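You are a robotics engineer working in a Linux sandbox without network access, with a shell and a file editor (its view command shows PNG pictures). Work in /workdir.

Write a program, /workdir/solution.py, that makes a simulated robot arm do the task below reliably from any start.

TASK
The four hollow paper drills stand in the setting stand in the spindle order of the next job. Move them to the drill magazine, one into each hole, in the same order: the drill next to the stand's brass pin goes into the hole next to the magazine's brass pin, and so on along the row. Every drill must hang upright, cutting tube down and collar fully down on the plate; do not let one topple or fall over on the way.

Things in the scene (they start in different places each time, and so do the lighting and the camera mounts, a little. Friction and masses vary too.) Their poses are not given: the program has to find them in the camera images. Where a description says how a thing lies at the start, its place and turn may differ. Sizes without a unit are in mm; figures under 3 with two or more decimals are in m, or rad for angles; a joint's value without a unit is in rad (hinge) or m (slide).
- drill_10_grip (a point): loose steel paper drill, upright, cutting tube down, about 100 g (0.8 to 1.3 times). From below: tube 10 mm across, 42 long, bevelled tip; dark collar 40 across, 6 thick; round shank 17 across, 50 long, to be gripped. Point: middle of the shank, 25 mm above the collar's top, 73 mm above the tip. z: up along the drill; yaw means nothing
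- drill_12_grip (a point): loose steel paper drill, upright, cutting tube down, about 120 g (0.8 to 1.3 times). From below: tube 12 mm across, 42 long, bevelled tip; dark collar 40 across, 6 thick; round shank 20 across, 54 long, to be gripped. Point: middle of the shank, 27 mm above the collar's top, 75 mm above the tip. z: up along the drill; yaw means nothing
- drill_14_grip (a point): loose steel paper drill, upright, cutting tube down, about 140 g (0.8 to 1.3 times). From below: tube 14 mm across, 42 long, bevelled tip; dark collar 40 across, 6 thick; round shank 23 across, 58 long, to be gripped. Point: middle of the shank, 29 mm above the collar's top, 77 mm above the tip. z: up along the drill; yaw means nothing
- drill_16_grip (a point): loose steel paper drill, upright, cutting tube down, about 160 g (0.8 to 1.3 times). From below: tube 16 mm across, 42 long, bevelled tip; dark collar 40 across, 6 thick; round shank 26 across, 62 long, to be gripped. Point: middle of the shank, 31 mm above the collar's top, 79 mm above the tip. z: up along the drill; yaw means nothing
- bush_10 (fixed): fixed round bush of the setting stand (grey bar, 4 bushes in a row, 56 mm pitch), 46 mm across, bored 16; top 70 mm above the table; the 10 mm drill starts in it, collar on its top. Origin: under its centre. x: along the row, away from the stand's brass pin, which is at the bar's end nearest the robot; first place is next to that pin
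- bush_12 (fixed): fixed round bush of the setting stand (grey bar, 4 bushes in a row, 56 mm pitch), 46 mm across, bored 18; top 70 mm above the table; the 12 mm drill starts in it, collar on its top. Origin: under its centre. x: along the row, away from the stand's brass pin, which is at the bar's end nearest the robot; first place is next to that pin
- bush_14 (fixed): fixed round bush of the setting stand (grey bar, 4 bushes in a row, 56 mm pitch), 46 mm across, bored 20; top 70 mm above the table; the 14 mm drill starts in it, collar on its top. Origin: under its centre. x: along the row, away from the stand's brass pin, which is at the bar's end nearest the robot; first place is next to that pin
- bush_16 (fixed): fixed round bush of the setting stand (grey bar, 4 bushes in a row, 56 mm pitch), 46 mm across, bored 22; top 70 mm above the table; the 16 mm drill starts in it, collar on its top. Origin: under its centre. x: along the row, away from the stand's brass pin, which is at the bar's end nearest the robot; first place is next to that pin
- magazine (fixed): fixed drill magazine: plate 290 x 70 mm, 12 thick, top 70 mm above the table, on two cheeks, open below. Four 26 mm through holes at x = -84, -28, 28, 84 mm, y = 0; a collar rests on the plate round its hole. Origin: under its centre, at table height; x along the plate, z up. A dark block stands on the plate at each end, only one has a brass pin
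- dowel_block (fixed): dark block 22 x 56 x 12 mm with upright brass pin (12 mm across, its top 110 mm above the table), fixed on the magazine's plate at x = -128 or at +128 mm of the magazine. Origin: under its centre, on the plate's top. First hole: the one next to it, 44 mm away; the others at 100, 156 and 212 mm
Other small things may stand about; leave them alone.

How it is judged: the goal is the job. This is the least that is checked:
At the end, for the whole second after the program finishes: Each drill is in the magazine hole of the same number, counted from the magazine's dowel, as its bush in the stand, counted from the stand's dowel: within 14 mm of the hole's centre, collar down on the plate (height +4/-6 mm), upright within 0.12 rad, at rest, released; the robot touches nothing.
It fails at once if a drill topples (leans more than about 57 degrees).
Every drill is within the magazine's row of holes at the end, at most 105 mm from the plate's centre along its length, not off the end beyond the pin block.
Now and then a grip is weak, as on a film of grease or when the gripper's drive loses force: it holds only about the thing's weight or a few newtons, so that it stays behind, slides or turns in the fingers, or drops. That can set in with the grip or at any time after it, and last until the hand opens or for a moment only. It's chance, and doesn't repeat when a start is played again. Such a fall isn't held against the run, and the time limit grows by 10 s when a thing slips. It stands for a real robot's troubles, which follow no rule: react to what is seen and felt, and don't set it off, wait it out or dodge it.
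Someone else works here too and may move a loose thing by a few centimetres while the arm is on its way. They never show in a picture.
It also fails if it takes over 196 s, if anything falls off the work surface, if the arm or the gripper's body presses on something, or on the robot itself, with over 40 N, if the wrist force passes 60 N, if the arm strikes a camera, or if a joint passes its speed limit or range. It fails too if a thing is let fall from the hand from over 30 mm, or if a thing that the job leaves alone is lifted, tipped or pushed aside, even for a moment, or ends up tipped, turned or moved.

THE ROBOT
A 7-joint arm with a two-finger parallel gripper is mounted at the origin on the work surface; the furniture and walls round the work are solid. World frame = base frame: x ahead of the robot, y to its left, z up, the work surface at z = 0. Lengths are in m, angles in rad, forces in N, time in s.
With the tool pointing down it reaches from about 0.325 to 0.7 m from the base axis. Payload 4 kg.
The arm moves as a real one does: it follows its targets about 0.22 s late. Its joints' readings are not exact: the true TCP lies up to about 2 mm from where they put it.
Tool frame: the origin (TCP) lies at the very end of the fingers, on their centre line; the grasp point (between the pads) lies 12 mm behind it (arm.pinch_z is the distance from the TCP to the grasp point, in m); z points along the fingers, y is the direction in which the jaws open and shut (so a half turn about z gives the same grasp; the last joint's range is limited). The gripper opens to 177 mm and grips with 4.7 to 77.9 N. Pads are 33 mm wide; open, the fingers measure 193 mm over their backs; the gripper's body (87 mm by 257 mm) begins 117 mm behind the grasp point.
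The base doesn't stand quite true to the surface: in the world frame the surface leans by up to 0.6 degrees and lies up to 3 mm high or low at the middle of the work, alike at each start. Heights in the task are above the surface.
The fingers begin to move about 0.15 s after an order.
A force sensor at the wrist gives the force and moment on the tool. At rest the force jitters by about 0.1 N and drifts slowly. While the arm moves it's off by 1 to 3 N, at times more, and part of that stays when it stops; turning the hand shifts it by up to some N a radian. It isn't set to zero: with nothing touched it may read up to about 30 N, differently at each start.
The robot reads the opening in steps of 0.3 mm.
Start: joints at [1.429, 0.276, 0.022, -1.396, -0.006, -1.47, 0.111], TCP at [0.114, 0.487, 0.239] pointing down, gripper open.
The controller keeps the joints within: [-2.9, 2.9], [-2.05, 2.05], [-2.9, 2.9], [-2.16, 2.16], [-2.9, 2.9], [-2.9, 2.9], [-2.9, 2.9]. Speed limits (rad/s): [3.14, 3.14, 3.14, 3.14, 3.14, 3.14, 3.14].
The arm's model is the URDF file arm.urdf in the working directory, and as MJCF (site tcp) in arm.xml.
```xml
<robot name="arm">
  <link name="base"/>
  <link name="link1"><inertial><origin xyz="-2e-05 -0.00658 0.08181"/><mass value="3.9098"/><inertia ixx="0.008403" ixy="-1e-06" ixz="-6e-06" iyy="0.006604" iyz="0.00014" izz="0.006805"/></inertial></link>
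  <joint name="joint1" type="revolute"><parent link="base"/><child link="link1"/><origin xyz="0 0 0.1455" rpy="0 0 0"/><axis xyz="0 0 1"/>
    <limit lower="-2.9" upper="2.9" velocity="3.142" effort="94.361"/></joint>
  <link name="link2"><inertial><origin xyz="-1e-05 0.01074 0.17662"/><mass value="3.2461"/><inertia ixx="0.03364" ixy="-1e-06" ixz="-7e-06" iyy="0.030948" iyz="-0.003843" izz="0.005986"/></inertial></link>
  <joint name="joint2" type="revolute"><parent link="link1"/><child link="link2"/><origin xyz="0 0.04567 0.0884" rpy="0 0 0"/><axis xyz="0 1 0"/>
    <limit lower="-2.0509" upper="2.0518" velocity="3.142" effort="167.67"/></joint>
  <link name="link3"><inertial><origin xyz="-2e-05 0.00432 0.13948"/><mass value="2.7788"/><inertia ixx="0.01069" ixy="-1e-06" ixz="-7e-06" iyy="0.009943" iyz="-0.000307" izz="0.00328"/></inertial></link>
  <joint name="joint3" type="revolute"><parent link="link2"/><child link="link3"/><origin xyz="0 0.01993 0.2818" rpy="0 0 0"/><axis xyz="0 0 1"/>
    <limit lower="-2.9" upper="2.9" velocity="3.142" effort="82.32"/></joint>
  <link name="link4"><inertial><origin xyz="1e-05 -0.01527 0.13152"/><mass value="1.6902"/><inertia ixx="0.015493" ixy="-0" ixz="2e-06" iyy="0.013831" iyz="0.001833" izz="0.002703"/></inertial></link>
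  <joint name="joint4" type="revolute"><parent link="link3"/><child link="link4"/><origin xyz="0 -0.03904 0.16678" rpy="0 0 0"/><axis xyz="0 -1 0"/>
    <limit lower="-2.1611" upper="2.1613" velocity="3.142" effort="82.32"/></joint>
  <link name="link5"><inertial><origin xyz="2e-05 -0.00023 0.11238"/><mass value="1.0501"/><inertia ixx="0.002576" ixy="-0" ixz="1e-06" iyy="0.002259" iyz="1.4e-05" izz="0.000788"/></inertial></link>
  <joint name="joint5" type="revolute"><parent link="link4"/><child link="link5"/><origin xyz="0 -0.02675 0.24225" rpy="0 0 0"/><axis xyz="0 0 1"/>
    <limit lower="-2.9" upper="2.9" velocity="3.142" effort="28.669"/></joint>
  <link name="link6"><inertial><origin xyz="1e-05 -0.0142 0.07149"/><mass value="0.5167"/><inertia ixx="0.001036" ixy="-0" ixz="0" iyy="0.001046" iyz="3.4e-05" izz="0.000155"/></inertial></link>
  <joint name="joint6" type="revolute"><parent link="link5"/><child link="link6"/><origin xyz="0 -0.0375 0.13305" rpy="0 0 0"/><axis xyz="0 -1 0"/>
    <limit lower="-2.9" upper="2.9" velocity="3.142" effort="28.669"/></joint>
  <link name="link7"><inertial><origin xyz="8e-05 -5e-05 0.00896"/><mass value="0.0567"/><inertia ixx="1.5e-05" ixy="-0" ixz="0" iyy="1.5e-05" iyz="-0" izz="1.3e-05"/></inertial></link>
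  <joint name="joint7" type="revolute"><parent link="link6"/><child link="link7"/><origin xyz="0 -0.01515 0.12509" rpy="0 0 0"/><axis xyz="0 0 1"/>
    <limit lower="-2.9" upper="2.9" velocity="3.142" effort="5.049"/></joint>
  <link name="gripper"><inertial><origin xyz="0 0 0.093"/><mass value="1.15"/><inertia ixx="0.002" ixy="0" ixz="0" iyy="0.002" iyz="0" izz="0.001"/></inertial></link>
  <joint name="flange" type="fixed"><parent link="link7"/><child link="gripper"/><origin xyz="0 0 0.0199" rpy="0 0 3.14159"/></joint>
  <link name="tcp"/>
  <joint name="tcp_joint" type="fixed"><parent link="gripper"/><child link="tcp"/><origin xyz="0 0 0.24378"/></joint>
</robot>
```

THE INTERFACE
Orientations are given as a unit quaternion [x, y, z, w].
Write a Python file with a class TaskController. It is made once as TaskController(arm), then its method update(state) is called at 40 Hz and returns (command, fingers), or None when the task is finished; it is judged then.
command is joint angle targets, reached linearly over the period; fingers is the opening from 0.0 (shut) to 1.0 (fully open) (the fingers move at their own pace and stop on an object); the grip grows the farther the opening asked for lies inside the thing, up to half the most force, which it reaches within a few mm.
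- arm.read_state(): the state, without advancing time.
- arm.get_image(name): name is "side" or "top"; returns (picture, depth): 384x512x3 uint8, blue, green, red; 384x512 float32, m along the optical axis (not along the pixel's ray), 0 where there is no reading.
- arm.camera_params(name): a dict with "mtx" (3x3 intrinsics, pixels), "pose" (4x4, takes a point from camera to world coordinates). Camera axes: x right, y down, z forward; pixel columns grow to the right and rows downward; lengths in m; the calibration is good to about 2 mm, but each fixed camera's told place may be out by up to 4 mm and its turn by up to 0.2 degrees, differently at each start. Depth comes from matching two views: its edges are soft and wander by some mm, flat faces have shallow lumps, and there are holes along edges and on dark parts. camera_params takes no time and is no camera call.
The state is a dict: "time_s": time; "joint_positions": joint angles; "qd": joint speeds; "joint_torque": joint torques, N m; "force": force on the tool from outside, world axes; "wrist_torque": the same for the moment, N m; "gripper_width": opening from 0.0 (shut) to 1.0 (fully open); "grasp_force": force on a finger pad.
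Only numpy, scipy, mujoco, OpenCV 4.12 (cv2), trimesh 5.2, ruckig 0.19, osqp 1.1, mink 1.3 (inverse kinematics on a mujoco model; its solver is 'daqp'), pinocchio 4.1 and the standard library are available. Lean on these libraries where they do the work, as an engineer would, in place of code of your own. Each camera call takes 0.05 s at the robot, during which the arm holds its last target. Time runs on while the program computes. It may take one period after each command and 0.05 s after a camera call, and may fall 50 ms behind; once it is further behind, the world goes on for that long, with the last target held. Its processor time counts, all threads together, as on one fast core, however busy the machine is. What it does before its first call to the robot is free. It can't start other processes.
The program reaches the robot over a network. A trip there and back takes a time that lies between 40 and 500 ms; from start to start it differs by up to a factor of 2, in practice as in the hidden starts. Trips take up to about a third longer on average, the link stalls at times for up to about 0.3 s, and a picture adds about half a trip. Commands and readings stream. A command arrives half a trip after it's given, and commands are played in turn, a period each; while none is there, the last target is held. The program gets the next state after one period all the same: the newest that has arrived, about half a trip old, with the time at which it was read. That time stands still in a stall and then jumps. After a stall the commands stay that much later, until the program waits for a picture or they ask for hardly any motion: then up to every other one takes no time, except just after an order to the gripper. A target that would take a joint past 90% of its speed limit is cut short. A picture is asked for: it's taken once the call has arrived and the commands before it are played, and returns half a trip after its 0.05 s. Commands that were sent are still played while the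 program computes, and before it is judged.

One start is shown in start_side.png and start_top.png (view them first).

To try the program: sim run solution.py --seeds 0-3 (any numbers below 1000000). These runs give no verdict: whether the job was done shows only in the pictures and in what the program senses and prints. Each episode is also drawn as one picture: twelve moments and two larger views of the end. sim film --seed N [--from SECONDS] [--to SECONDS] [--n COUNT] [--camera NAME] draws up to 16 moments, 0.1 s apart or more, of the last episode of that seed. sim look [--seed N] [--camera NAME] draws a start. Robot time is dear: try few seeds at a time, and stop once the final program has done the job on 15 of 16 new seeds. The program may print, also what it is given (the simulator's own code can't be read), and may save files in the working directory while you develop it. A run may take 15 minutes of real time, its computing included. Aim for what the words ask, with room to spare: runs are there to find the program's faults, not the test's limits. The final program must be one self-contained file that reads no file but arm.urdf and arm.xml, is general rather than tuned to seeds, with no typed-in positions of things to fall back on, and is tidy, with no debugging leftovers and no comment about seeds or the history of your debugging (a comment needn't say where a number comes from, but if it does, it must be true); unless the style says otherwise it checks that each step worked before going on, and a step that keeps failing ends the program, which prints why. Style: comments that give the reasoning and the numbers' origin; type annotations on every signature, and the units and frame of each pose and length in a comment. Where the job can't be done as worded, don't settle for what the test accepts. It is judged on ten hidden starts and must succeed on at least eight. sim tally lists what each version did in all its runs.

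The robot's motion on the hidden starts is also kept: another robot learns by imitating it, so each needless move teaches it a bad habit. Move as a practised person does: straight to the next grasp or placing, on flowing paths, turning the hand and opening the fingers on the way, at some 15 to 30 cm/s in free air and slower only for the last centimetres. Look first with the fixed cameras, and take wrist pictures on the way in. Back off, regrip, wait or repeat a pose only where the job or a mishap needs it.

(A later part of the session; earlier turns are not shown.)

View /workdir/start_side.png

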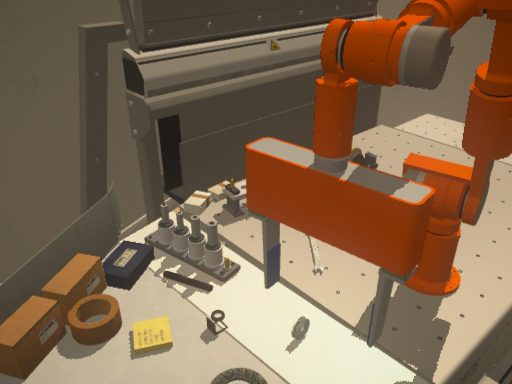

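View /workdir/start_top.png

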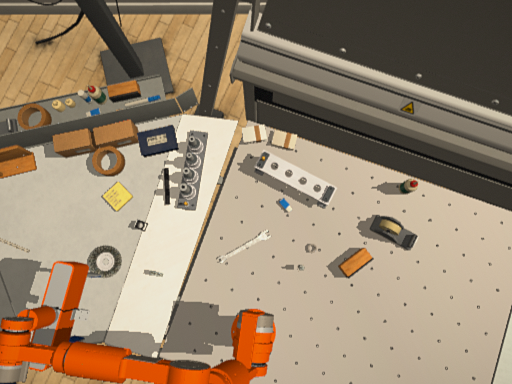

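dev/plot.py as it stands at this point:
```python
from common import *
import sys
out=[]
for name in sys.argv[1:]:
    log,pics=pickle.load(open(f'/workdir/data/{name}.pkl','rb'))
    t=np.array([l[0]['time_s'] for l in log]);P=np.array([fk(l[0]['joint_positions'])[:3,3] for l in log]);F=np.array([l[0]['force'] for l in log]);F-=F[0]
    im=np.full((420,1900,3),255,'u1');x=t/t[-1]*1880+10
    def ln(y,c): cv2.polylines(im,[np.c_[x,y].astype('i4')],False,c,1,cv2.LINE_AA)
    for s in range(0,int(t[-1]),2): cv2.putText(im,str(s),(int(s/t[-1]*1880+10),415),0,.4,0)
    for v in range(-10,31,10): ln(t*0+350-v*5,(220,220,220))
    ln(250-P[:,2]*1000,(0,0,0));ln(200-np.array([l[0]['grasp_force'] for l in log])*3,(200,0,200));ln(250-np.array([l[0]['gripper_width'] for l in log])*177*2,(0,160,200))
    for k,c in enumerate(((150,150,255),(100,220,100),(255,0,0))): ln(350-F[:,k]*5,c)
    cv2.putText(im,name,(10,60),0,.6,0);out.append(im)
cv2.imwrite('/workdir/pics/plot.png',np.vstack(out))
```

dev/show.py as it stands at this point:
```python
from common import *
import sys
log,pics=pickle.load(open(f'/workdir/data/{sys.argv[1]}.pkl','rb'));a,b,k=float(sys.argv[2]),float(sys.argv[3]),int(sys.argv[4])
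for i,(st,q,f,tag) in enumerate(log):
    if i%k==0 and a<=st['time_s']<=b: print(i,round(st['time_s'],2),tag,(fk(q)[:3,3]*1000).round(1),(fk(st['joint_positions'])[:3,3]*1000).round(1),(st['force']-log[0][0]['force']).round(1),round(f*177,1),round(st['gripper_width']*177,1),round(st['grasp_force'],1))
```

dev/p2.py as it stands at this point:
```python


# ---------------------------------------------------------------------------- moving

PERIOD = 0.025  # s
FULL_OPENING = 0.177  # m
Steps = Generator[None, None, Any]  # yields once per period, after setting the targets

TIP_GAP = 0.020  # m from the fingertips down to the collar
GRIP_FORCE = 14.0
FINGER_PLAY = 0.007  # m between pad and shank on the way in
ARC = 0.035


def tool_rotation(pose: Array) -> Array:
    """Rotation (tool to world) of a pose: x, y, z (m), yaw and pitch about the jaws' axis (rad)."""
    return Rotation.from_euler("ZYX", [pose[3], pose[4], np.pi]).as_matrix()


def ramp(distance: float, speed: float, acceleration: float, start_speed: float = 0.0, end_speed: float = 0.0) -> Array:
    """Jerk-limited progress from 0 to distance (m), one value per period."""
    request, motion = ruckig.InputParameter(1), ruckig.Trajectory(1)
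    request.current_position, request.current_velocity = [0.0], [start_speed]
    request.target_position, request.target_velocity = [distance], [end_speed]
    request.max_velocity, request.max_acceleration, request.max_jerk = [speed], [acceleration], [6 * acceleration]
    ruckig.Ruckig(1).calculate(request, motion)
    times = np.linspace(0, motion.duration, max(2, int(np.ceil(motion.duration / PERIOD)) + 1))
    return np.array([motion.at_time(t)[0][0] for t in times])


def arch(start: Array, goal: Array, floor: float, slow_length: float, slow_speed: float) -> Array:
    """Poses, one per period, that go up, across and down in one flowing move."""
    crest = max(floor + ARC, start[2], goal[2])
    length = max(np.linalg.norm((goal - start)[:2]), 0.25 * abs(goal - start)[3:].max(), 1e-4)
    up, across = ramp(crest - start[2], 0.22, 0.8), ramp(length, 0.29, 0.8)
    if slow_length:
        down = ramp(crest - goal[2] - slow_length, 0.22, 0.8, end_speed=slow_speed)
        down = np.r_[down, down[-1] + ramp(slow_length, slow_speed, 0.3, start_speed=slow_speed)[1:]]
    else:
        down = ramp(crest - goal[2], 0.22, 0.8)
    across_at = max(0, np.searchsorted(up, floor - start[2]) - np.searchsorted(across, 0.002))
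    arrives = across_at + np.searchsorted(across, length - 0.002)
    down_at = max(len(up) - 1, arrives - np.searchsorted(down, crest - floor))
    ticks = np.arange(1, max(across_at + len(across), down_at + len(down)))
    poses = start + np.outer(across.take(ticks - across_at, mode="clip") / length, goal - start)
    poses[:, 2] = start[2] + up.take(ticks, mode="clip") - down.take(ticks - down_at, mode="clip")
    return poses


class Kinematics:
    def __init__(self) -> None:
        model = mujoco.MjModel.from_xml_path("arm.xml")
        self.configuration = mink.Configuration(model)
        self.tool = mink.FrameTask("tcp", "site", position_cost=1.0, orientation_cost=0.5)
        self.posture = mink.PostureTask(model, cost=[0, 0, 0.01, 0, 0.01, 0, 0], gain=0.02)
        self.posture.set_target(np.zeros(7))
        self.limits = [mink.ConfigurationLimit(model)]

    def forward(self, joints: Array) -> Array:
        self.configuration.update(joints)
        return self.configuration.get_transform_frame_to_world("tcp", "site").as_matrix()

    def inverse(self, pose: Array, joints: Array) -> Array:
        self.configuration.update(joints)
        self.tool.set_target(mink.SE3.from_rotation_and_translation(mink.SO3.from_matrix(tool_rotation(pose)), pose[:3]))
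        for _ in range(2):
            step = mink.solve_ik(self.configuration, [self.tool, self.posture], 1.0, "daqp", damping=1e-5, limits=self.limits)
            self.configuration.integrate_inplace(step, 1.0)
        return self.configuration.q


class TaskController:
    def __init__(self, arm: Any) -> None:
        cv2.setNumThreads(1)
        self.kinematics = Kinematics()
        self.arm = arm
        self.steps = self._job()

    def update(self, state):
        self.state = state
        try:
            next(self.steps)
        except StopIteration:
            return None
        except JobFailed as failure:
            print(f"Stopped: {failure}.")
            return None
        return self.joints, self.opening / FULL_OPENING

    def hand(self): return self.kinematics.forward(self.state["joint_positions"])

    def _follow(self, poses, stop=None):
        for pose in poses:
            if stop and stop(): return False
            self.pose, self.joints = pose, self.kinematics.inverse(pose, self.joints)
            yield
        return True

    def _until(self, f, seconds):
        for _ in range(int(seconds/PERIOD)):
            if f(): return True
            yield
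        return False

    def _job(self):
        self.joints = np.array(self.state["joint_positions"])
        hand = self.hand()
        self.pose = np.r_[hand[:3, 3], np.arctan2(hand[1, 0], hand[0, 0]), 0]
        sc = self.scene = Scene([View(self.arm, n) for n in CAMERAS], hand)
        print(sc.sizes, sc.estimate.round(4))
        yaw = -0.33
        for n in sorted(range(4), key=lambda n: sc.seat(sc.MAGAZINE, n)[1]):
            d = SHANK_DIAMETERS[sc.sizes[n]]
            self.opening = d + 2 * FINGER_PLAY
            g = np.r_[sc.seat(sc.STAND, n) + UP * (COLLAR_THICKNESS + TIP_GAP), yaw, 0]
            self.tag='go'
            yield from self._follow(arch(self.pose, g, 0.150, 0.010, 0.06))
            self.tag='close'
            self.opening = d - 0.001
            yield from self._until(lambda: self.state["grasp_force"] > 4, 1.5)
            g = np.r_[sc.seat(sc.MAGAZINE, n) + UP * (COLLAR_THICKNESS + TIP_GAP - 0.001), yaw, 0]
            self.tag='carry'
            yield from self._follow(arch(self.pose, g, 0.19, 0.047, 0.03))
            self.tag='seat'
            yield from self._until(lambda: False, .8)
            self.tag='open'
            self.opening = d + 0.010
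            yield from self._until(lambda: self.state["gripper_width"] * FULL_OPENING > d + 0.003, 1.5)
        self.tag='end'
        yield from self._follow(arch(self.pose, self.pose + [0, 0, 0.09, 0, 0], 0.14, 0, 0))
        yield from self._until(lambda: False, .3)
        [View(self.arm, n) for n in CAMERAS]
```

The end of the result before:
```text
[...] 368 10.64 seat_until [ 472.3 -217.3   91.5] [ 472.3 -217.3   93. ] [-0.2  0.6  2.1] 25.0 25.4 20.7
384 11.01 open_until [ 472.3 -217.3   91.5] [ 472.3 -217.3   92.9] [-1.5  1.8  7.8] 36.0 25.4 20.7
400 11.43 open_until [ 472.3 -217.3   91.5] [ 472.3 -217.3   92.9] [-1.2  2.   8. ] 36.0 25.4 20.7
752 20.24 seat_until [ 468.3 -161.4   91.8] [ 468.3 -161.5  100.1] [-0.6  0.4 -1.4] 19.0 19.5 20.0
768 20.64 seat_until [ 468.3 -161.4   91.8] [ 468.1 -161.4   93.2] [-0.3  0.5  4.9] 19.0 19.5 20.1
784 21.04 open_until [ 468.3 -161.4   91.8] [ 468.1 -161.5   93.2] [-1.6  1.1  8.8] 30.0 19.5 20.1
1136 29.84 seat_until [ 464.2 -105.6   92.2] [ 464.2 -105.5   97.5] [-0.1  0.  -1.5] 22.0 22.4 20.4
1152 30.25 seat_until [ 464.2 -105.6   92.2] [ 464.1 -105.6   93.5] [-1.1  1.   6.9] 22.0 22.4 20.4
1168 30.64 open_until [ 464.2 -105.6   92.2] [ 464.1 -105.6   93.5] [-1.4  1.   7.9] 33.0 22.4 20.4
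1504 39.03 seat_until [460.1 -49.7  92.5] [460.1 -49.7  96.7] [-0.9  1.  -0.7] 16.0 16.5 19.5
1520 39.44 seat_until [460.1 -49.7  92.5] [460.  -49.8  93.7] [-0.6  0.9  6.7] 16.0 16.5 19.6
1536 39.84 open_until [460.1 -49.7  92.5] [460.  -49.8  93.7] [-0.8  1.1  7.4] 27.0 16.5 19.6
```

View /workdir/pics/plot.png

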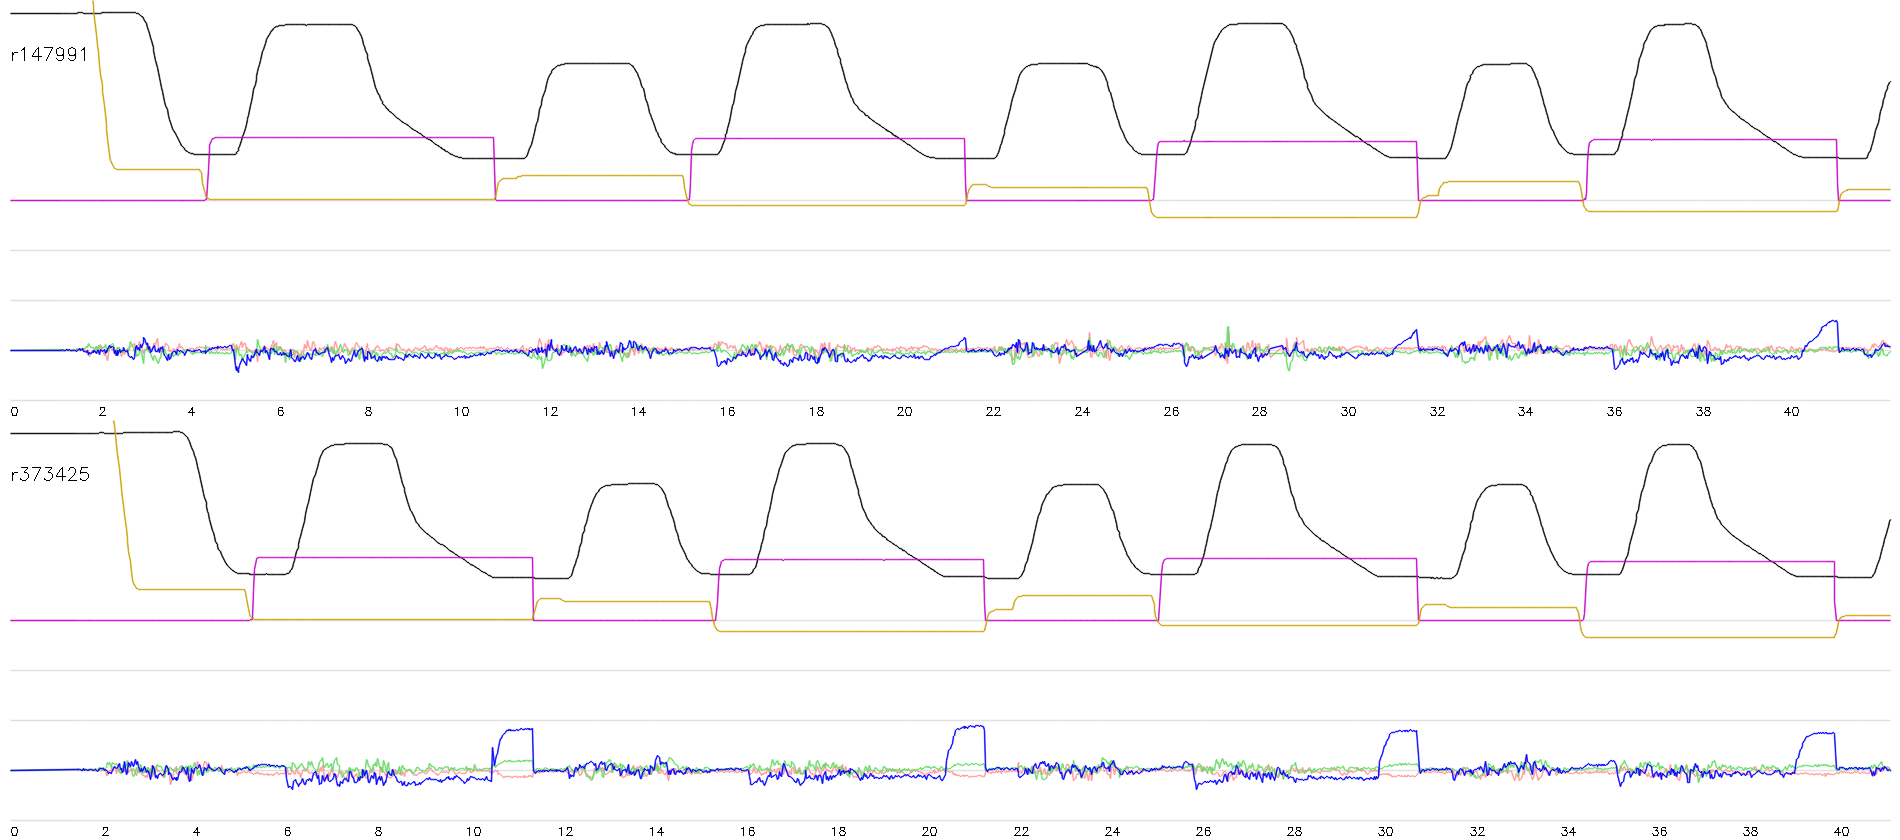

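```bash
cd /workdir/dev; python - <<'E'
s=open('p2.py').read()
s=s[:s.index('class TaskController')]
s=s.replace("cost=[0, 0, 0.01, 0, 0.01, 0, 0], gain=0.02","cost=[0, 0, 0.1, 0, 0, 0, 0], gain=0.04").replace("ramp(slow_length, slow_speed, 0.3,","ramp(slow_length, slow_speed, 0.8,")
s+='''class Mishap(Exception):
    pass


class TaskController:
    def __init__(self, arm: Any) -> None:
        cv2.setNumThreads(1)
        self.kinematics = Kinematics()
        self.arm = arm
        self.steps = self._job()
        self.recent = deque(maxlen=40)

    def update(self, state):
        self.state = state
        if not self.recent or state["time_s"] > self.recent[-1]["time_s"]:
            self.recent.append(state)
        try:
            next(self.steps)
        except StopIteration:
            return None
        except JobFailed as failure:
            print(f"Stopped: {failure}.")
            return None
        return self.joints, self.opening / FULL_OPENING

    def hand(self): return self.kinematics.forward(self.state["joint_positions"])

    def _follow(self, poses, stop=None):
        for pose in poses:
            if stop and stop(): return True
            self.pose, self.joints = pose, self.kinematics.inverse(pose, self.joints)
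            yield
        return False

    def _until(self, f, seconds):
        for _ in range(int(seconds/PERIOD)):
            if f(): return True
            yield
        return False

    def yaw(self, p, want):
        near = self.tall[np.linalg.norm(self.tall - p[:2], axis=1) < .25] - p[:2]
        def merit(y):
            l = abs(near @ np.array([[np.cos(y), -np.sin(y)], [np.sin(y), np.cos(y)]])) - [.044, .129]
            return np.linalg.norm(l.clip(0), axis=1).min(initial=.05) - .02 * abs(y - want)
        y = max(want + np.radians(np.arange(-40, 41, 4)), key=merit)
        print('yaw', round(want,2), round(y,2), round(merit(y),3), end=' ')
        return y

    def _job(self):
        self.joints = np.array(self.state["joint_positions"])
        hand = self.hand()
        self.pose = np.r_[hand[:3, 3], np.arctan2(hand[1, 0], hand[0, 0]), 0]
        views = [View(self.arm, n) for n in CAMERAS]
        sc = self.scene = Scene(views, hand)
        P = sc.camera(views[0]).unproject(*views[0].readings(2)); self.tall = P[P[:, 2] > .19, :2]
        print(sc.sizes, np.round(sc.dbg[:2],2))
        for n in sorted(range(4), key=lambda n: sc.seat(sc.MAGAZINE, n)[1]):
            d = SHANK_DIAMETERS[sc.sizes[n]]
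            self.opening = d + 2 * FINGER_PLAY
            g = np.r_[sc.seat(sc.STAND, n) + UP * (COLLAR_THICKNESS + TIP_GAP), sc.estimate[19], 0]
            self.tag='go'
            yield from self._follow(arch(self.pose, g, 0.150, 0.010, 0.06))
            self.tag='close'
            self.opening = d - 0.001
            yield from self._until(lambda: self.state["grasp_force"] > 4, 1.5)
            p = sc.seat(sc.MAGAZINE, n) + UP * (COLLAR_THICKNESS + TIP_GAP)
            g = np.r_[p - UP * .0025, self.yaw(p, sc.estimate[22] % np.pi - np.pi / 2), 0]
            self.tag='carry'
            def touch():
                r = list(self.recent)
                if all(s["grasp_force"] < .1 for s in r[-4:]): raise Mishap
                f = np.array([s["force"][2] for s in r])
                return self.hand()[2, 3] < .19 and f[-2:].min() - np.median(f) > 4
            try:
                t = (yield from self._follow(arch(self.pose, g, 0.19, 0.05, 0.03), touch)) or (yield from self._until(touch, 1.5))
                print(n, 'touch', t, round((self.hand()[2, 3] - p[2]) * 1000, 1), self.state['time_s'])
                if self.hand()[2, 3] - p[2] > .004: raise Mishap
            except Mishap:
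                print(n, 'MISHAP', self.state['time_s'], self.hand()[:3, 3])
                yield from self._until(lambda: False, 1)
                [View(self.arm, n) for n in CAMERAS]
                yield from self._follow(arch(self.pose, np.array([.25, .45, .23, 0, 0]), .19, 0, 0))
                yield from self._until(lambda: False, .4)
                [View(self.arm, n) for n in CAMERAS]
                if self.state['grasp_force'] > .1: return
                continue
            self.tag='open'
            self.opening = d + 0.010
            yield from self._until(lambda: self.state["gripper_width"] * FULL_OPENING > d + 0.003, 1.5)
        self.tag='end'
        yield from self._follow(arch(self.pose, self.pose + [0, 0, 0.09, 0, 0], 0.14, 0, 0))
        yield from self._until(lambda: False, .3)
        [View(self.arm, n) for n in CAMERAS]
'''
open('p2.py','w').write(s)
E
cat p1.py p2.py wrap.py > try.py; cd ..; sim run dev/try.py --seeds 2-2 | tee /tmp/o; grep -q Traceback /tmp/o || sim run dev/try.py --seeds 3-8
```

```text
seed 2: ran (11.98 s, 0.42 s of it while the program computed)
  peaks (forces smoothed over 0.04 s; joint_speed as a share of its limit): {'wrist_N': 5.78, 'joint_speed': 0.19}
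  printed:
    [3, 0, 1, 2] [0.71 0.89]
    yaw -0.09 -0.09 0.05 0 touch True 4.2 4.85
    0 MISHAP 4.85 [0.45411122 0.24079162 0.09696426]
    log r821145
seed 2 drawn, picture: /workdir/pics/film_12_2.png
1 run
seed 3: ran (27.13 s, 0.41 s of it while the program computed)
  peaks (forces smoothed over 0.04 s; joint_speed as a share of its limit): {'wrist_N': 7.7, 'joint_speed': 0.21}
  printed:
    [1, 3, 0, 2] [0.78 0.91]
    yaw -0.06 -0.2 0.047 log r370172
    3 touch True -0.8 10.8
    yaw -0.06 -0.13 0.049 2 touch True 2.0 15.4
    yaw -0.06 -0.06 0.05 1 touch True 1.5 18.95
    yaw -0.06 -0.06 0.05 0 touch True 1.3 22.4917
seed 4: ran (22.31 s, 0.45 s of it while the program computed)
  peaks (forces smoothed over 0.04 s; joint_speed as a share of its limit): {'wrist_N': 15.95, 'joint_speed': 0.27}
  printed:
    [1, 0, 2, 3] [0.84 0.94]
    yaw 0.02 0.02 0.05 log r551813
    0 touch True 0.8 10.1917
    yaw 0.02 0.02 0.05 1 touch True 4.3 14.9667
    1 MISHAP 14.9667 [0.52062284 0.23104293 0.09462431]
seed 5: ran (23.86 s, 0.39 s of it while the program computed)
  peaks (forces smoothed over 0.04 s; joint_speed as a share of its limit): {'wrist_N': 22.55, 'joint_speed': 0.27}
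  printed:
    [2, 1, 3, 0] [0.8 0.9]
    yaw 0.04 -0.1 0.047 0 touch True 3.8 5.1667
    log r926312
    yaw 0.04 0.04 0.05 1 touch True 3.4 8.6
    yaw 0.04 0.04 0.05 2 touch True 3.1 12.05
    yaw 0.04 0.04 0.05 3 touch True 1.4 19.525
seed 6: ran (18.83 s, 0.38 s of it while the program computed)
  peaks (forces smoothed over 0.04 s; joint_speed as a share of its limit): {'wrist_N': 5.92, 'joint_speed': 0.19}
  printed:
    [3, 0, 2, 1] [0.77 0.92]
    yaw 0.1 -0.25 0.043 3 touch True 2.9 4.7583
    log r792846
    yaw 0.1 -0.04 0.047 2 touch True 2.3 8.1167
    yaw 0.1 0.1 0.05 1 touch True 2.1 11.2917
    yaw 0.1 0.1 0.05 0 touch True 1.6 14.6667
seed 7: ran (11.95 s, 0.37 s of it while the program computed)
  peaks (forces smoothed over 0.04 s; joint_speed as a share of its limit): {'wrist_N': 6.54, 'joint_speed': 0.19}
  printed:
    [0, 3, 1, 2] [0.77 0.91]
    yaw 0.1 0.1 0.05 3 touch True 4.3 4.8917
    3 MISHAP 4.8917 [0.5490421  0.22625199 0.09641972]
    log r556290
seed 8: ran (25.31 s, 0.4 s of it while the program computed)
  peaks (forces smoothed over 0.04 s; joint_speed as a share of its limit): {'wrist_N': 13.19, 'joint_speed': 0.2}
  printed:
    [1, 3, 0, 2] [0.77 0.89]
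    yaw -0.02 -0.02 0.05 0 touch True 3.1 4.9083
    log r819469
    yaw -0.02 -0.02 0.05 1 touch True 3.0 8.3833
    yaw -0.02 -0.02 0.05 2 touch True 0.2 16.5583
    yaw -0.02 -0.02 0.05 3 touch True 2.6 20.8333
seed 3 drawn, picture: /workdir/pics/film_18_3.png
seed 4 drawn, picture: /workdir/pics/film_18_4.png
seed 5 drawn, picture: /workdir/pics/film_18_5.png
seed 6 drawn, picture: /workdir/pics/film_18_6.png
seed 7 drawn, picture: /workdir/pics/film_18_7.png
seed 8 drawn, picture: /workdir/pics/film_18_8.png
6 run
```

```bash
cd /workdir/dev; python plot.py r370172 r551813 r926312 r819469; python show.py r821145 4.0 5.2 1; sim tally
```

View /workdir/pics/plot.png

```text
106 4.01 close_until [453.7 241.5  96.2] [454.  241.  127.2] [ 1.   0.4 -1. ] 25.0 40.0 0.0
107 4.03 close_until [453.7 241.5  96.2] [454.3 240.8 124.3] [ 1.2 -0.7 -1. ] 25.0 40.0 0.0
108 4.06 close_until [453.7 241.5  96.2] [454.4 240.7 121.5] [ 1.1 -0.6 -1.2] 25.0 40.0 0.0
109 4.08 close_until [453.7 241.5  96.2] [454.5 240.7 118.9] [ 0.3 -1.1 -0.4] 25.0 40.0 0.0
110 4.11 close_until [453.7 241.5  96.2] [454.6 240.7 116.4] [-0.4 -0.3 -0. ] 25.0 40.0 0.0
111 4.13 close_until [453.7 241.5  96.2] [454.6 240.7 114.1] [-0.7 -0.6 -0.2] 25.0 40.0 0.0
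112 4.16 close_until [453.7 241.5  96.2] [454.6 240.8 112. ] [-1.5 -0.   0.1] 25.0 40.0 0.0
113 4.18 close_until [453.7 241.5  96.2] [454.5 240.9 109.9] [-1.6  0.1  0.3] 25.0 40.0 0.0
114 4.19 close_until [453.7 241.5  96.2] [454.6 240.8 109.3] [-0.5  0.3  0.3] 25.0 40.0 0.0
115 4.22 close_until [453.7 241.5  96.2] [454.5 240.9 107.4] [ 0.   0.2 -0.3] 25.0 40.0 0.0
116 4.26 close_until [453.7 241.5  96.2] [454.4 240.9 104.7] [ 0.8 -0.4 -0.2] 25.0 40.0 0.0
117 4.28 close_until [453.7 241.5  96.2] [454.4 240.9 103.7] [ 0.3 -0.1 -0. ] 25.0 40.0 0.0
118 4.3 close_until [453.7 241.5  96.2] [454.3 240.9 102.5] [ 0.4 -0.2 -0.4] 25.0 40.0 0.0
119 4.33 close_until [453.7 241.5  96.2] [454.3 240.9 101. ] [ 0.7 -0.2 -0.5] 25.0 40.0 0.0
120 4.36 close_until [453.7 241.5  96.2] [454.2 240.9 100.1] [-0.4 -0.3 -0.4] 25.0 40.0 0.0
121 4.38 close_until [453.7 241.5  96.2] [454.2 240.9  99.4] [-0.1 -0.3 -0. ] 25.0 40.0 0.0
122 4.41 close_until [453.7 241.5  96.2] [454.2 240.9  98.8] [-0.1 -0.2  0.1] 25.0 39.7 0.0
123 4.43 close_until [453.7 241.5  96.2] [454.2 240.9  98.4] [-0.1 -0.1  0. ] 25.0 37.9 0.0
124 4.46 close_until [453.7 241.5  96.2] [454.2 240.9  98. ] [-0.2  0.2  0.3] 25.0 34.6 0.0
125 4.48 close_until [453.7 241.5  96.2] [454.2 240.9  97.7] [-0.2  0.1  0.3] 25.0 30.8 0.0
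126 4.49 close_until [453.7 241.5  96.2] [454.2 240.9  97.6] [-0.1  0.5  0.2] 25.0 29.7 0.0
127 4.51 close_until [453.7 241.5  96.2] [454.2 240.9  97.4] [-0.4  0.3  0.3] 25.0 28.4 0.0
128 4.53 close_until [453.7 241.5  96.2] [454.2 240.9  97.2] [-0.4  0.1  0.4] 25.0 27.0 0.0
129 4.58 carry_follow [453.7 241.5  96.2] [454.1 240.8  97. ] [-0.1 -0.   2.9] 25.0 25.7 6.1
130 4.6 carry_follow [453.7 241.5  96.3] [454.1 240.8  97. ] [-0.  -0.1  2.1] 25.0 25.7 13.1
131 4.62 carry_follow [453.7 241.5  96.5] [454.1 240.8  97. ] [-0.  -0.2  2.2] 25.0 25.4 18.1
132 4.66 carry_follow [453.7 241.5  96.9] [454.1 240.8  97. ] [-0.2 -0.1  2.9] 25.0 25.4 20.2
133 4.67 carry_follow [453.7 241.5  97.6] [454.1 240.8  97. ] [-0.2 -0.4  3.1] 25.0 25.4 20.5
134 4.68 carry_follow [453.7 241.5  98.7] [454.1 240.8  97. ] [-0.2 -0.4  3.1] 25.0 25.4 20.6
135 4.71 carry_follow [453.7 241.5 100.2] [454.1 240.8  97. ] [-0.3 -0.2  3.5] 25.0 25.4 20.7
136 4.76 carry_follow [453.7 241.5 102.2] [454.1 240.8  97. ] [-0.2 -0.3  3.8] 25.0 25.4 20.8
137 4.78 carry_follow [453.7 241.5 104.6] [454.1 240.7  97. ] [-0.1 -0.1  4.1] 25.0 25.4 20.8
138 4.81 carry_follow [453.7 241.5 107.5] [454.1 240.8  97. ] [-0.2  0.1  4.1] 25.0 25.4 20.8
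139 4.83 carry_follow [453.7 241.5 110.9] [454.1 240.8  97. ] [ 0.  -0.1  5.3] 25.0 25.4 20.8
140 4.85 carry_until [453.7 241.5 110.9] [454.1 240.8  97. ] [-0.1 -0.1  5.1] 25.0 25.4 20.8
141 4.86 carry_until [453.7 241.5 110.9] [454.1 240.8  97. ] [ 0.1 -0.1  5.3] 25.0 25.4 20.8
142 4.88 carry_until [453.7 241.5 110.9] [454.1 240.8  97. ] [-0.2 -0.1  5.9] 25.0 25.4 20.8
143 4.93 carry_until [453.7 241.5 110.9] [454.1 240.8  96.9] [-0.1 -0.2  6.2] 25.0 25.4 20.8
144 4.96 carry_until [453.7 241.5 110.9] [454.1 240.8  96.9] [-0.3 -0.1  5.9] 25.0 25.4 20.8
145 4.98 carry_until [453.7 241.5 110.9] [454.1 240.8  97. ] [-0.2 -0.2  5.8] 25.0 25.4 20.8
146 5.01 carry_until [453.7 241.5 110.9] [454.1 240.8  97. ] [-0.1 -0.3  6.1] 25.0 25.4 20.8
147 5.03 carry_until [453.7 241.5 110.9] [454.1 240.8  96.9] [-0.5 -0.   5.9] 25.0 25.4 20.8
148 5.06 carry_until [453.7 241.5 110.9] [454.1 240.7  96.9] [-0.2  0.1  6.1] 25.0 25.4 20.8
149 5.08 carry_until [453.7 241.5 110.9] [454.1 240.8  97. ] [-0.2 -0.2  6. ] 25.0 25.4 20.8
150 5.11 carry_until [453.7 241.5 110.9] [454.1 240.8  96.9] [-0.1 -0.3  6. ] 25.0 25.4 20.8
151 5.12 carry_until [453.7 241.5 110.9] [454.1 240.8  97. ] [-0.3 -0.3  6.1] 25.0 25.4 20.8
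152 5.12 carry_until [453.7 241.5 110.9] [454.1 240.8  96.9] [-0.  -0.2  6.2] 25.0 25.4 20.8
153 5.15 carry_until [453.7 241.5 110.9] [454.1 240.8  96.9] [-0.3 -0.2  6.1] 25.0 25.4 20.8
154 5.2 carry_until [453.7 241.5 110.9] [454.1 240.8  97. ] [-0.1  0.2  5.8] 25.0 25.4 20.8
version 1, dev/grab.py: 4 runs, on seeds 0-3; peak wrist force 0 N, highest fall 0 mm, largest shift of a thing to be left alone 0 mm
version 2, dev/cal.py: 3 runs, on seeds 7-9; peak wrist force 4 N, highest fall 0 mm, largest shift of a thing to be left alone 0 mm
version 3, dev/try.py: 2 runs, on seeds 0-1; peak wrist force 0 N, highest fall 0 mm, largest shift of a thing to be left alone 0 mm
version 4, dev/try.py: 2 runs, on seeds 0-1; peak wrist force 8 N, highest fall 0 mm, largest shift of a thing to be left alone 0 mm
version 5, dev/try.py: 7 runs, on seeds 2-8; peak wrist force 23 N, highest fall 6 mm, largest shift of a thing to be left alone 0 mm
The program as it stands hasn't run.
```

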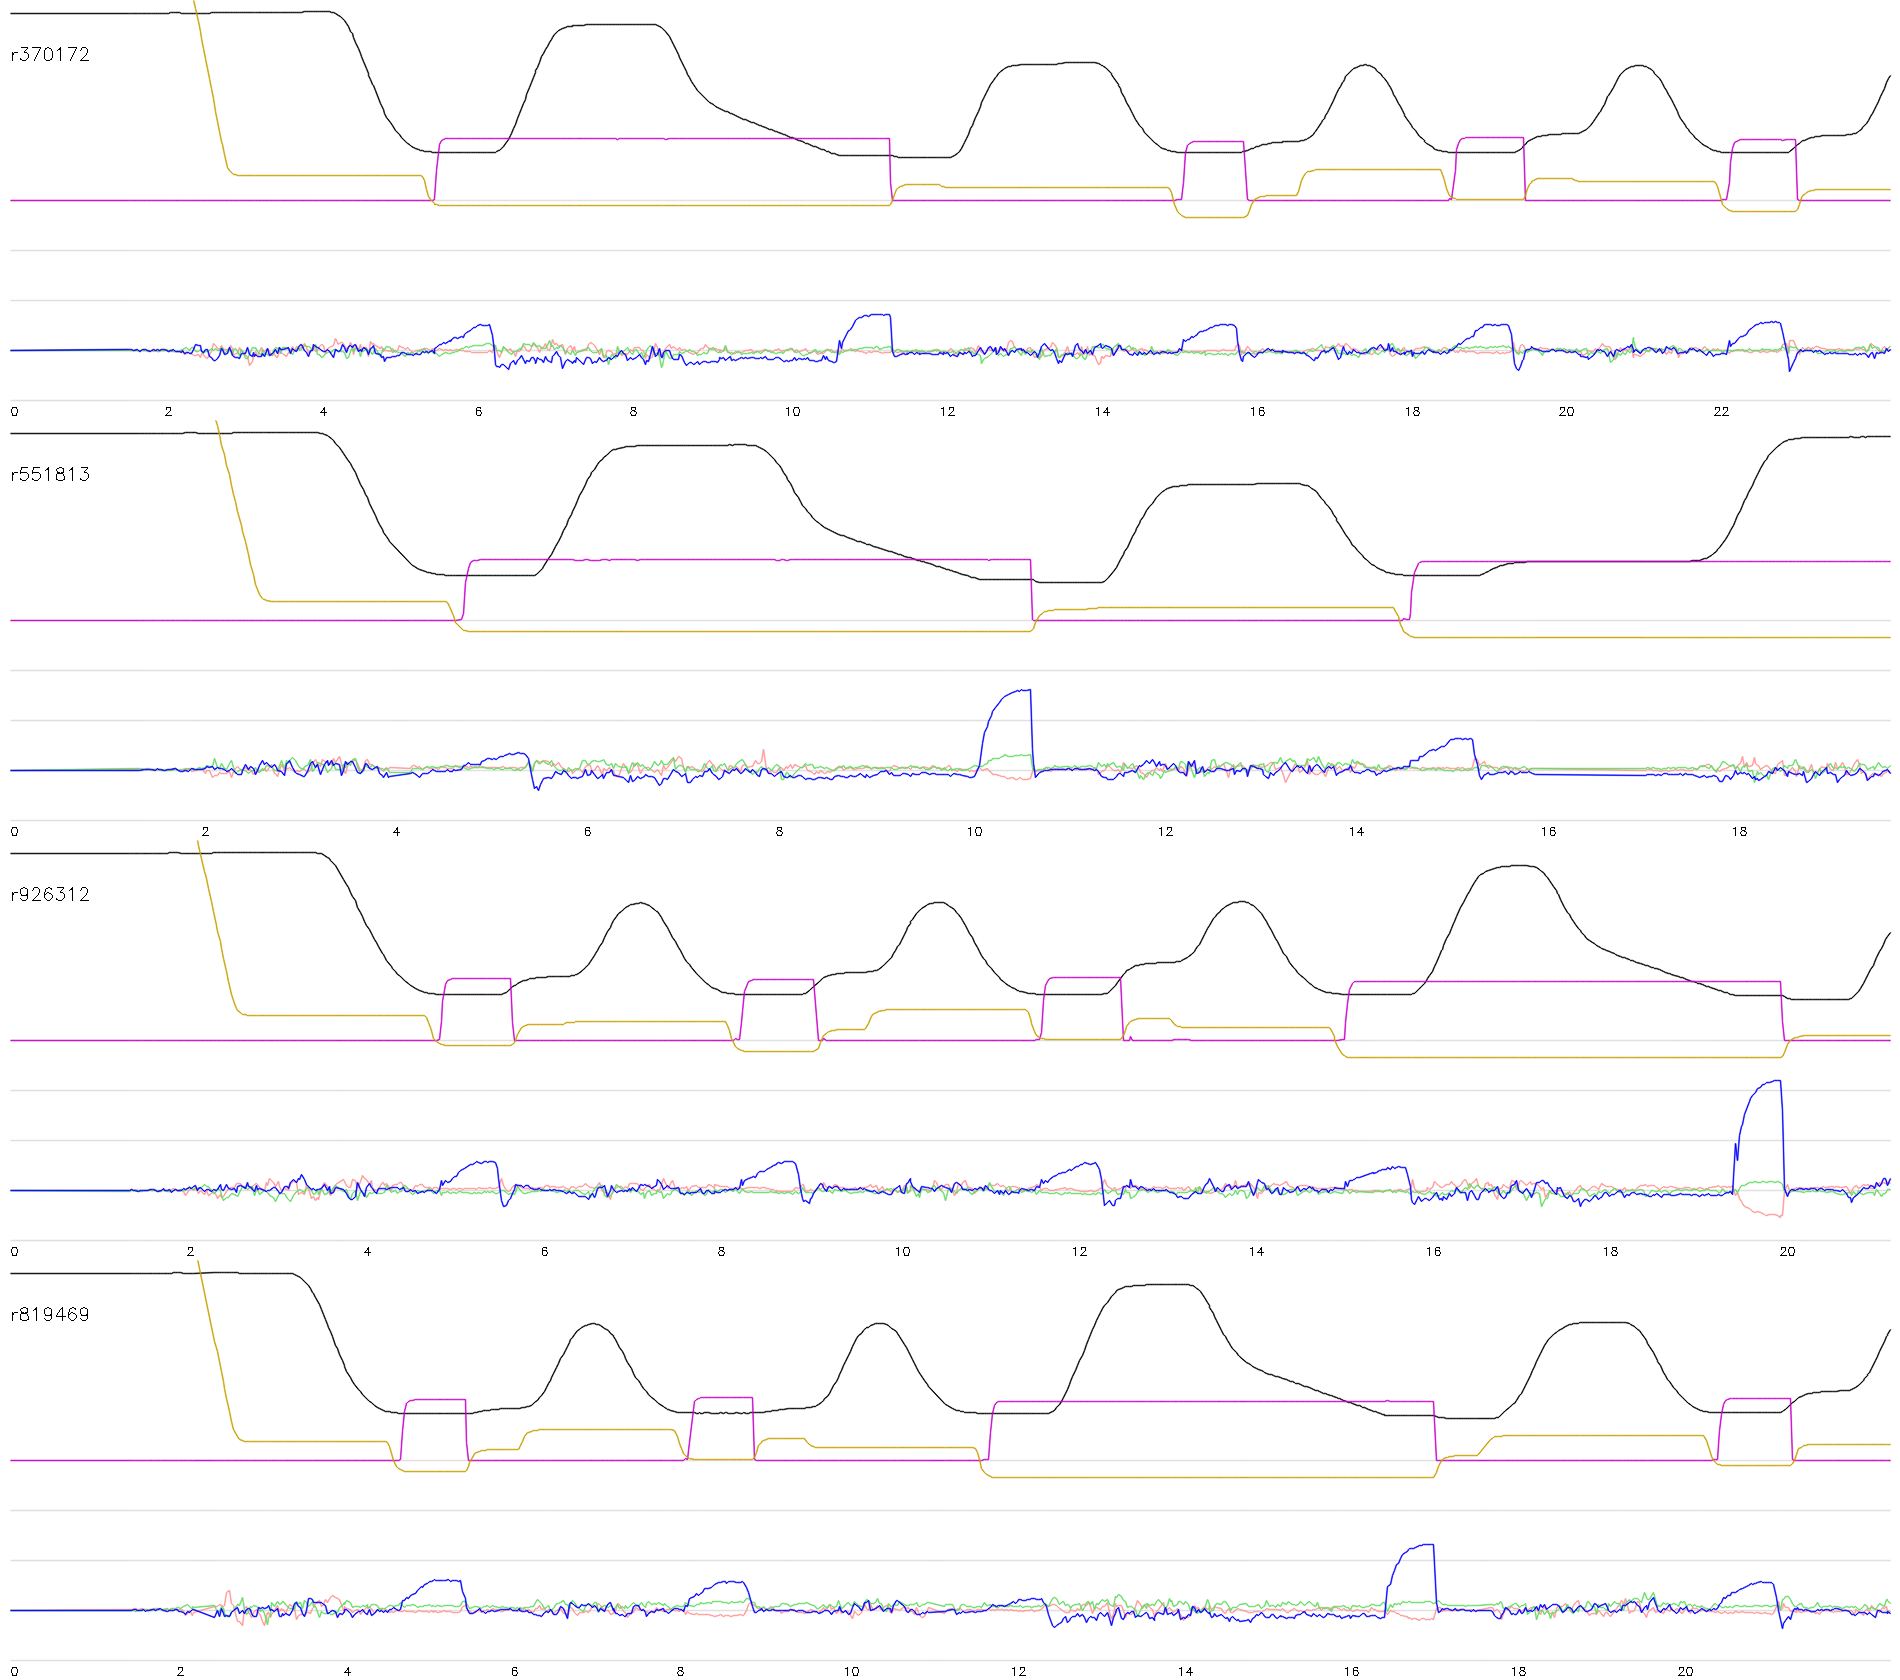

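```bash
cd /workdir/dev; cat > stage.py <<'E'

def _job(self):
    self.joints = np.array(self.state["joint_positions"]); hand = self.hand()
    self.pose = np.r_[hand[:3, 3], np.arctan2(hand[1, 0], hand[0, 0]), 0]
    sc = Scene([View(self.arm, n) for n in CAMERAS], hand); W=lambda s: self._until(lambda: False, s)
    for k,n in enumerate(sorted(range(4), key=lambda n: sc.seat(sc.MAGAZINE, n)[1])):
        d = SHANK_DIAMETERS[sc.sizes[n]]; self.opening = d + .014
        pitch,slide=[(0,0),(.25,0),(0,.015),(-.12,.008)][k]
        g = np.r_[sc.seat(sc.STAND, n) + UP * (.026+slide), sc.estimate[19], pitch]
        yield from self._follow(arch(self.pose, g, 0.150, 0.010, 0.06)); yield from W(.1)
        self.opening = d - 0.001
        yield from self._until(lambda: self.state["grasp_force"] > 4, 1.5)
        g = np.r_[sc.seat(sc.MAGAZINE, n) + UP * .13, -.33, 0]
        yield from self._follow(arch(self.pose, g, 0.19, 0, 0)); yield from W(.3)
        View(self.arm,'side')
        if k==0:
            g[2]+=.026-.13-.006
            yield from self._follow(arch(self.pose, g, 0.1, .05, .03)); yield from W(.8)
        else:
            g=np.array([[.5,.05,.22,-.3,0],[.38,-.03,.22,-.3,0],[.42,.12,.22,-.3,0]][k-1])
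            yield from self._follow(arch(self.pose, g, 0.18, 0, 0))
        self.opening = d + .01; yield from W(.6)
        if k:
            yield from self._follow(arch(self.pose, np.array([.25, .45, .23, 0, 0]), .19, 0, 0)); yield from W(.3)
            [View(self.arm, n) for n in CAMERAS]
TaskController._job=_job
E
cat p1.py p2.py stage.py wrap.py > try.py; cd ..; sim run dev/try.py --seeds 0-0; cd dev; cp ../data/r147991.pkl ../data/stage0.pkl;  python show.py stage0 10.5 13 4
```

```text
seed 0: ran (50.1 s, 0.42 s of it while the program computed)
  peaks (forces smoothed over 0.04 s; joint_speed as a share of its limit): {'wrist_N': 26.4, 'joint_speed': 0.25}
  printed:
    log r147991
seed 0 drawn, picture: /workdir/pics/film_19_0.png
1 run
360 10.58 _follow [ 487.5 -328.4   92.1] [ 487.5 -328.5  108.7] [ 0.3 -0.6 -1.1] 25.0 25.4 20.7
364 10.68 _follow [ 487.5 -328.4   89.1] [ 487.5 -328.5  105.7] [ 0.8 -0.6 -0.8] 25.0 25.4 20.7
368 10.78 _follow [ 487.5 -328.4   86.6] [ 487.5 -328.5  103. ] [-0.2 -0.8 -1. ] 25.0 25.4 20.7
372 10.88 _until [ 487.5 -328.4   86.2] [ 487.5 -328.5  100. ] [ 0.  -0.7 -1.3] 25.0 25.4 20.7
376 10.98 _until [ 487.5 -328.4   86.2] [ 487.5 -328.5   96.7] [ 0.6 -0.7 -1.6] 25.0 25.4 20.7
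380 11.07 _until [ 487.5 -328.4   86.2] [ 487.5 -328.5   94.2] [ 0.5 -0.5 -1.7] 25.0 25.4 20.7
384 11.18 _until [ 487.5 -328.4   86.2] [ 487.4 -328.5   91.6] [-0.3 -0.1  5.9] 25.0 25.4 20.7
388 11.28 _until [ 487.5 -328.4   86.2] [ 487.4 -328.5   91.5] [-1.9  1.6 16.5] 25.0 25.4 20.7
392 11.38 _until [ 487.5 -328.4   86.2] [ 487.4 -328.5   91.5] [-3.3  2.8 21.7] 25.0 25.4 20.7
396 11.48 _until [ 487.5 -328.4   86.2] [ 487.4 -328.5   91.5] [-3.6  3.5 23.7] 25.0 25.4 20.7
400 11.58 _until [ 487.5 -328.4   86.2] [ 487.4 -328.5   91.4] [-3.7  3.6 24.7] 25.0 25.4 20.7
404 11.68 _until [ 487.5 -328.4   86.2] [ 487.5 -328.5   91.4] [-3.8  3.9 25.3] 36.0 25.4 20.7
408 11.78 _until [ 487.5 -328.4   86.2] [ 487.5 -328.5   91.4] [-3.6  3.8 25.3] 36.0 25.4 20.7
412 11.88 _until [ 487.5 -328.4   86.2] [ 487.4 -328.5   91.4] [-4.   3.7 25.3] 36.0 25.4 20.7
416 11.97 _until [ 487.5 -328.4   86.2] [ 487.4 -328.5   91.4] [-3.8  3.6 25.3] 36.0 25.4 20.7
420 12.07 _until [ 487.5 -328.4   86.2] [ 487.4 -328.6   91.4] [-3.9  4.  25.4] 36.0 25.4 20.7
424 12.18 _until [ 487.5 -328.4   86.2] [ 488.5 -329.    87.5] [ 0.8 -0.3 -2.3] 36.0 31.6 0.0
428 12.28 _follow [ 487.5 -328.4   86.3] [ 486.5 -328.    86.4] [-0.3 -0.1 -0.3] 37.0 35.4 0.0
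432 12.38 _follow [ 487.5 -328.4   88.9] [ 486.4 -327.9   86.2] [-0.   0.   0.1] 37.0 36.0 0.0
436 12.47 _follow [ 487.5 -328.4   97.9] [ 486.4 -327.9   86.1] [-0.1 -0.2  0.3] 37.0 36.0 0.0
440 12.57 _follow [ 487.5 -328.4  114.5] [ 486.4 -327.9   86.1] [ 0.1 -0.2 -0.1] 37.0 36.0 0.0
444 12.68 _follow [ 487.5 -328.   135.6] [ 486.4 -327.9   86.1] [ 0.1 -0.3  0. ] 37.0 36.0 0.0
448 12.78 _follow [ 487.  -324.2  156.7] [ 486.4 -327.9   86.1] [-0.1 -0.2  0. ] 37.0 36.8 0.0
452 12.87 _follow [ 485.5 -313.1  173.3] [ 486.  -327.6   86.8] [-0.  -0.6 -0.8] 37.0 37.0 0.0
456 12.96 _follow [ 483.  -294.2  182.4] [ 485.7 -327.5   93.5] [ 0.5 -0.8 -0.4] 37.0 37.0 0.0
```

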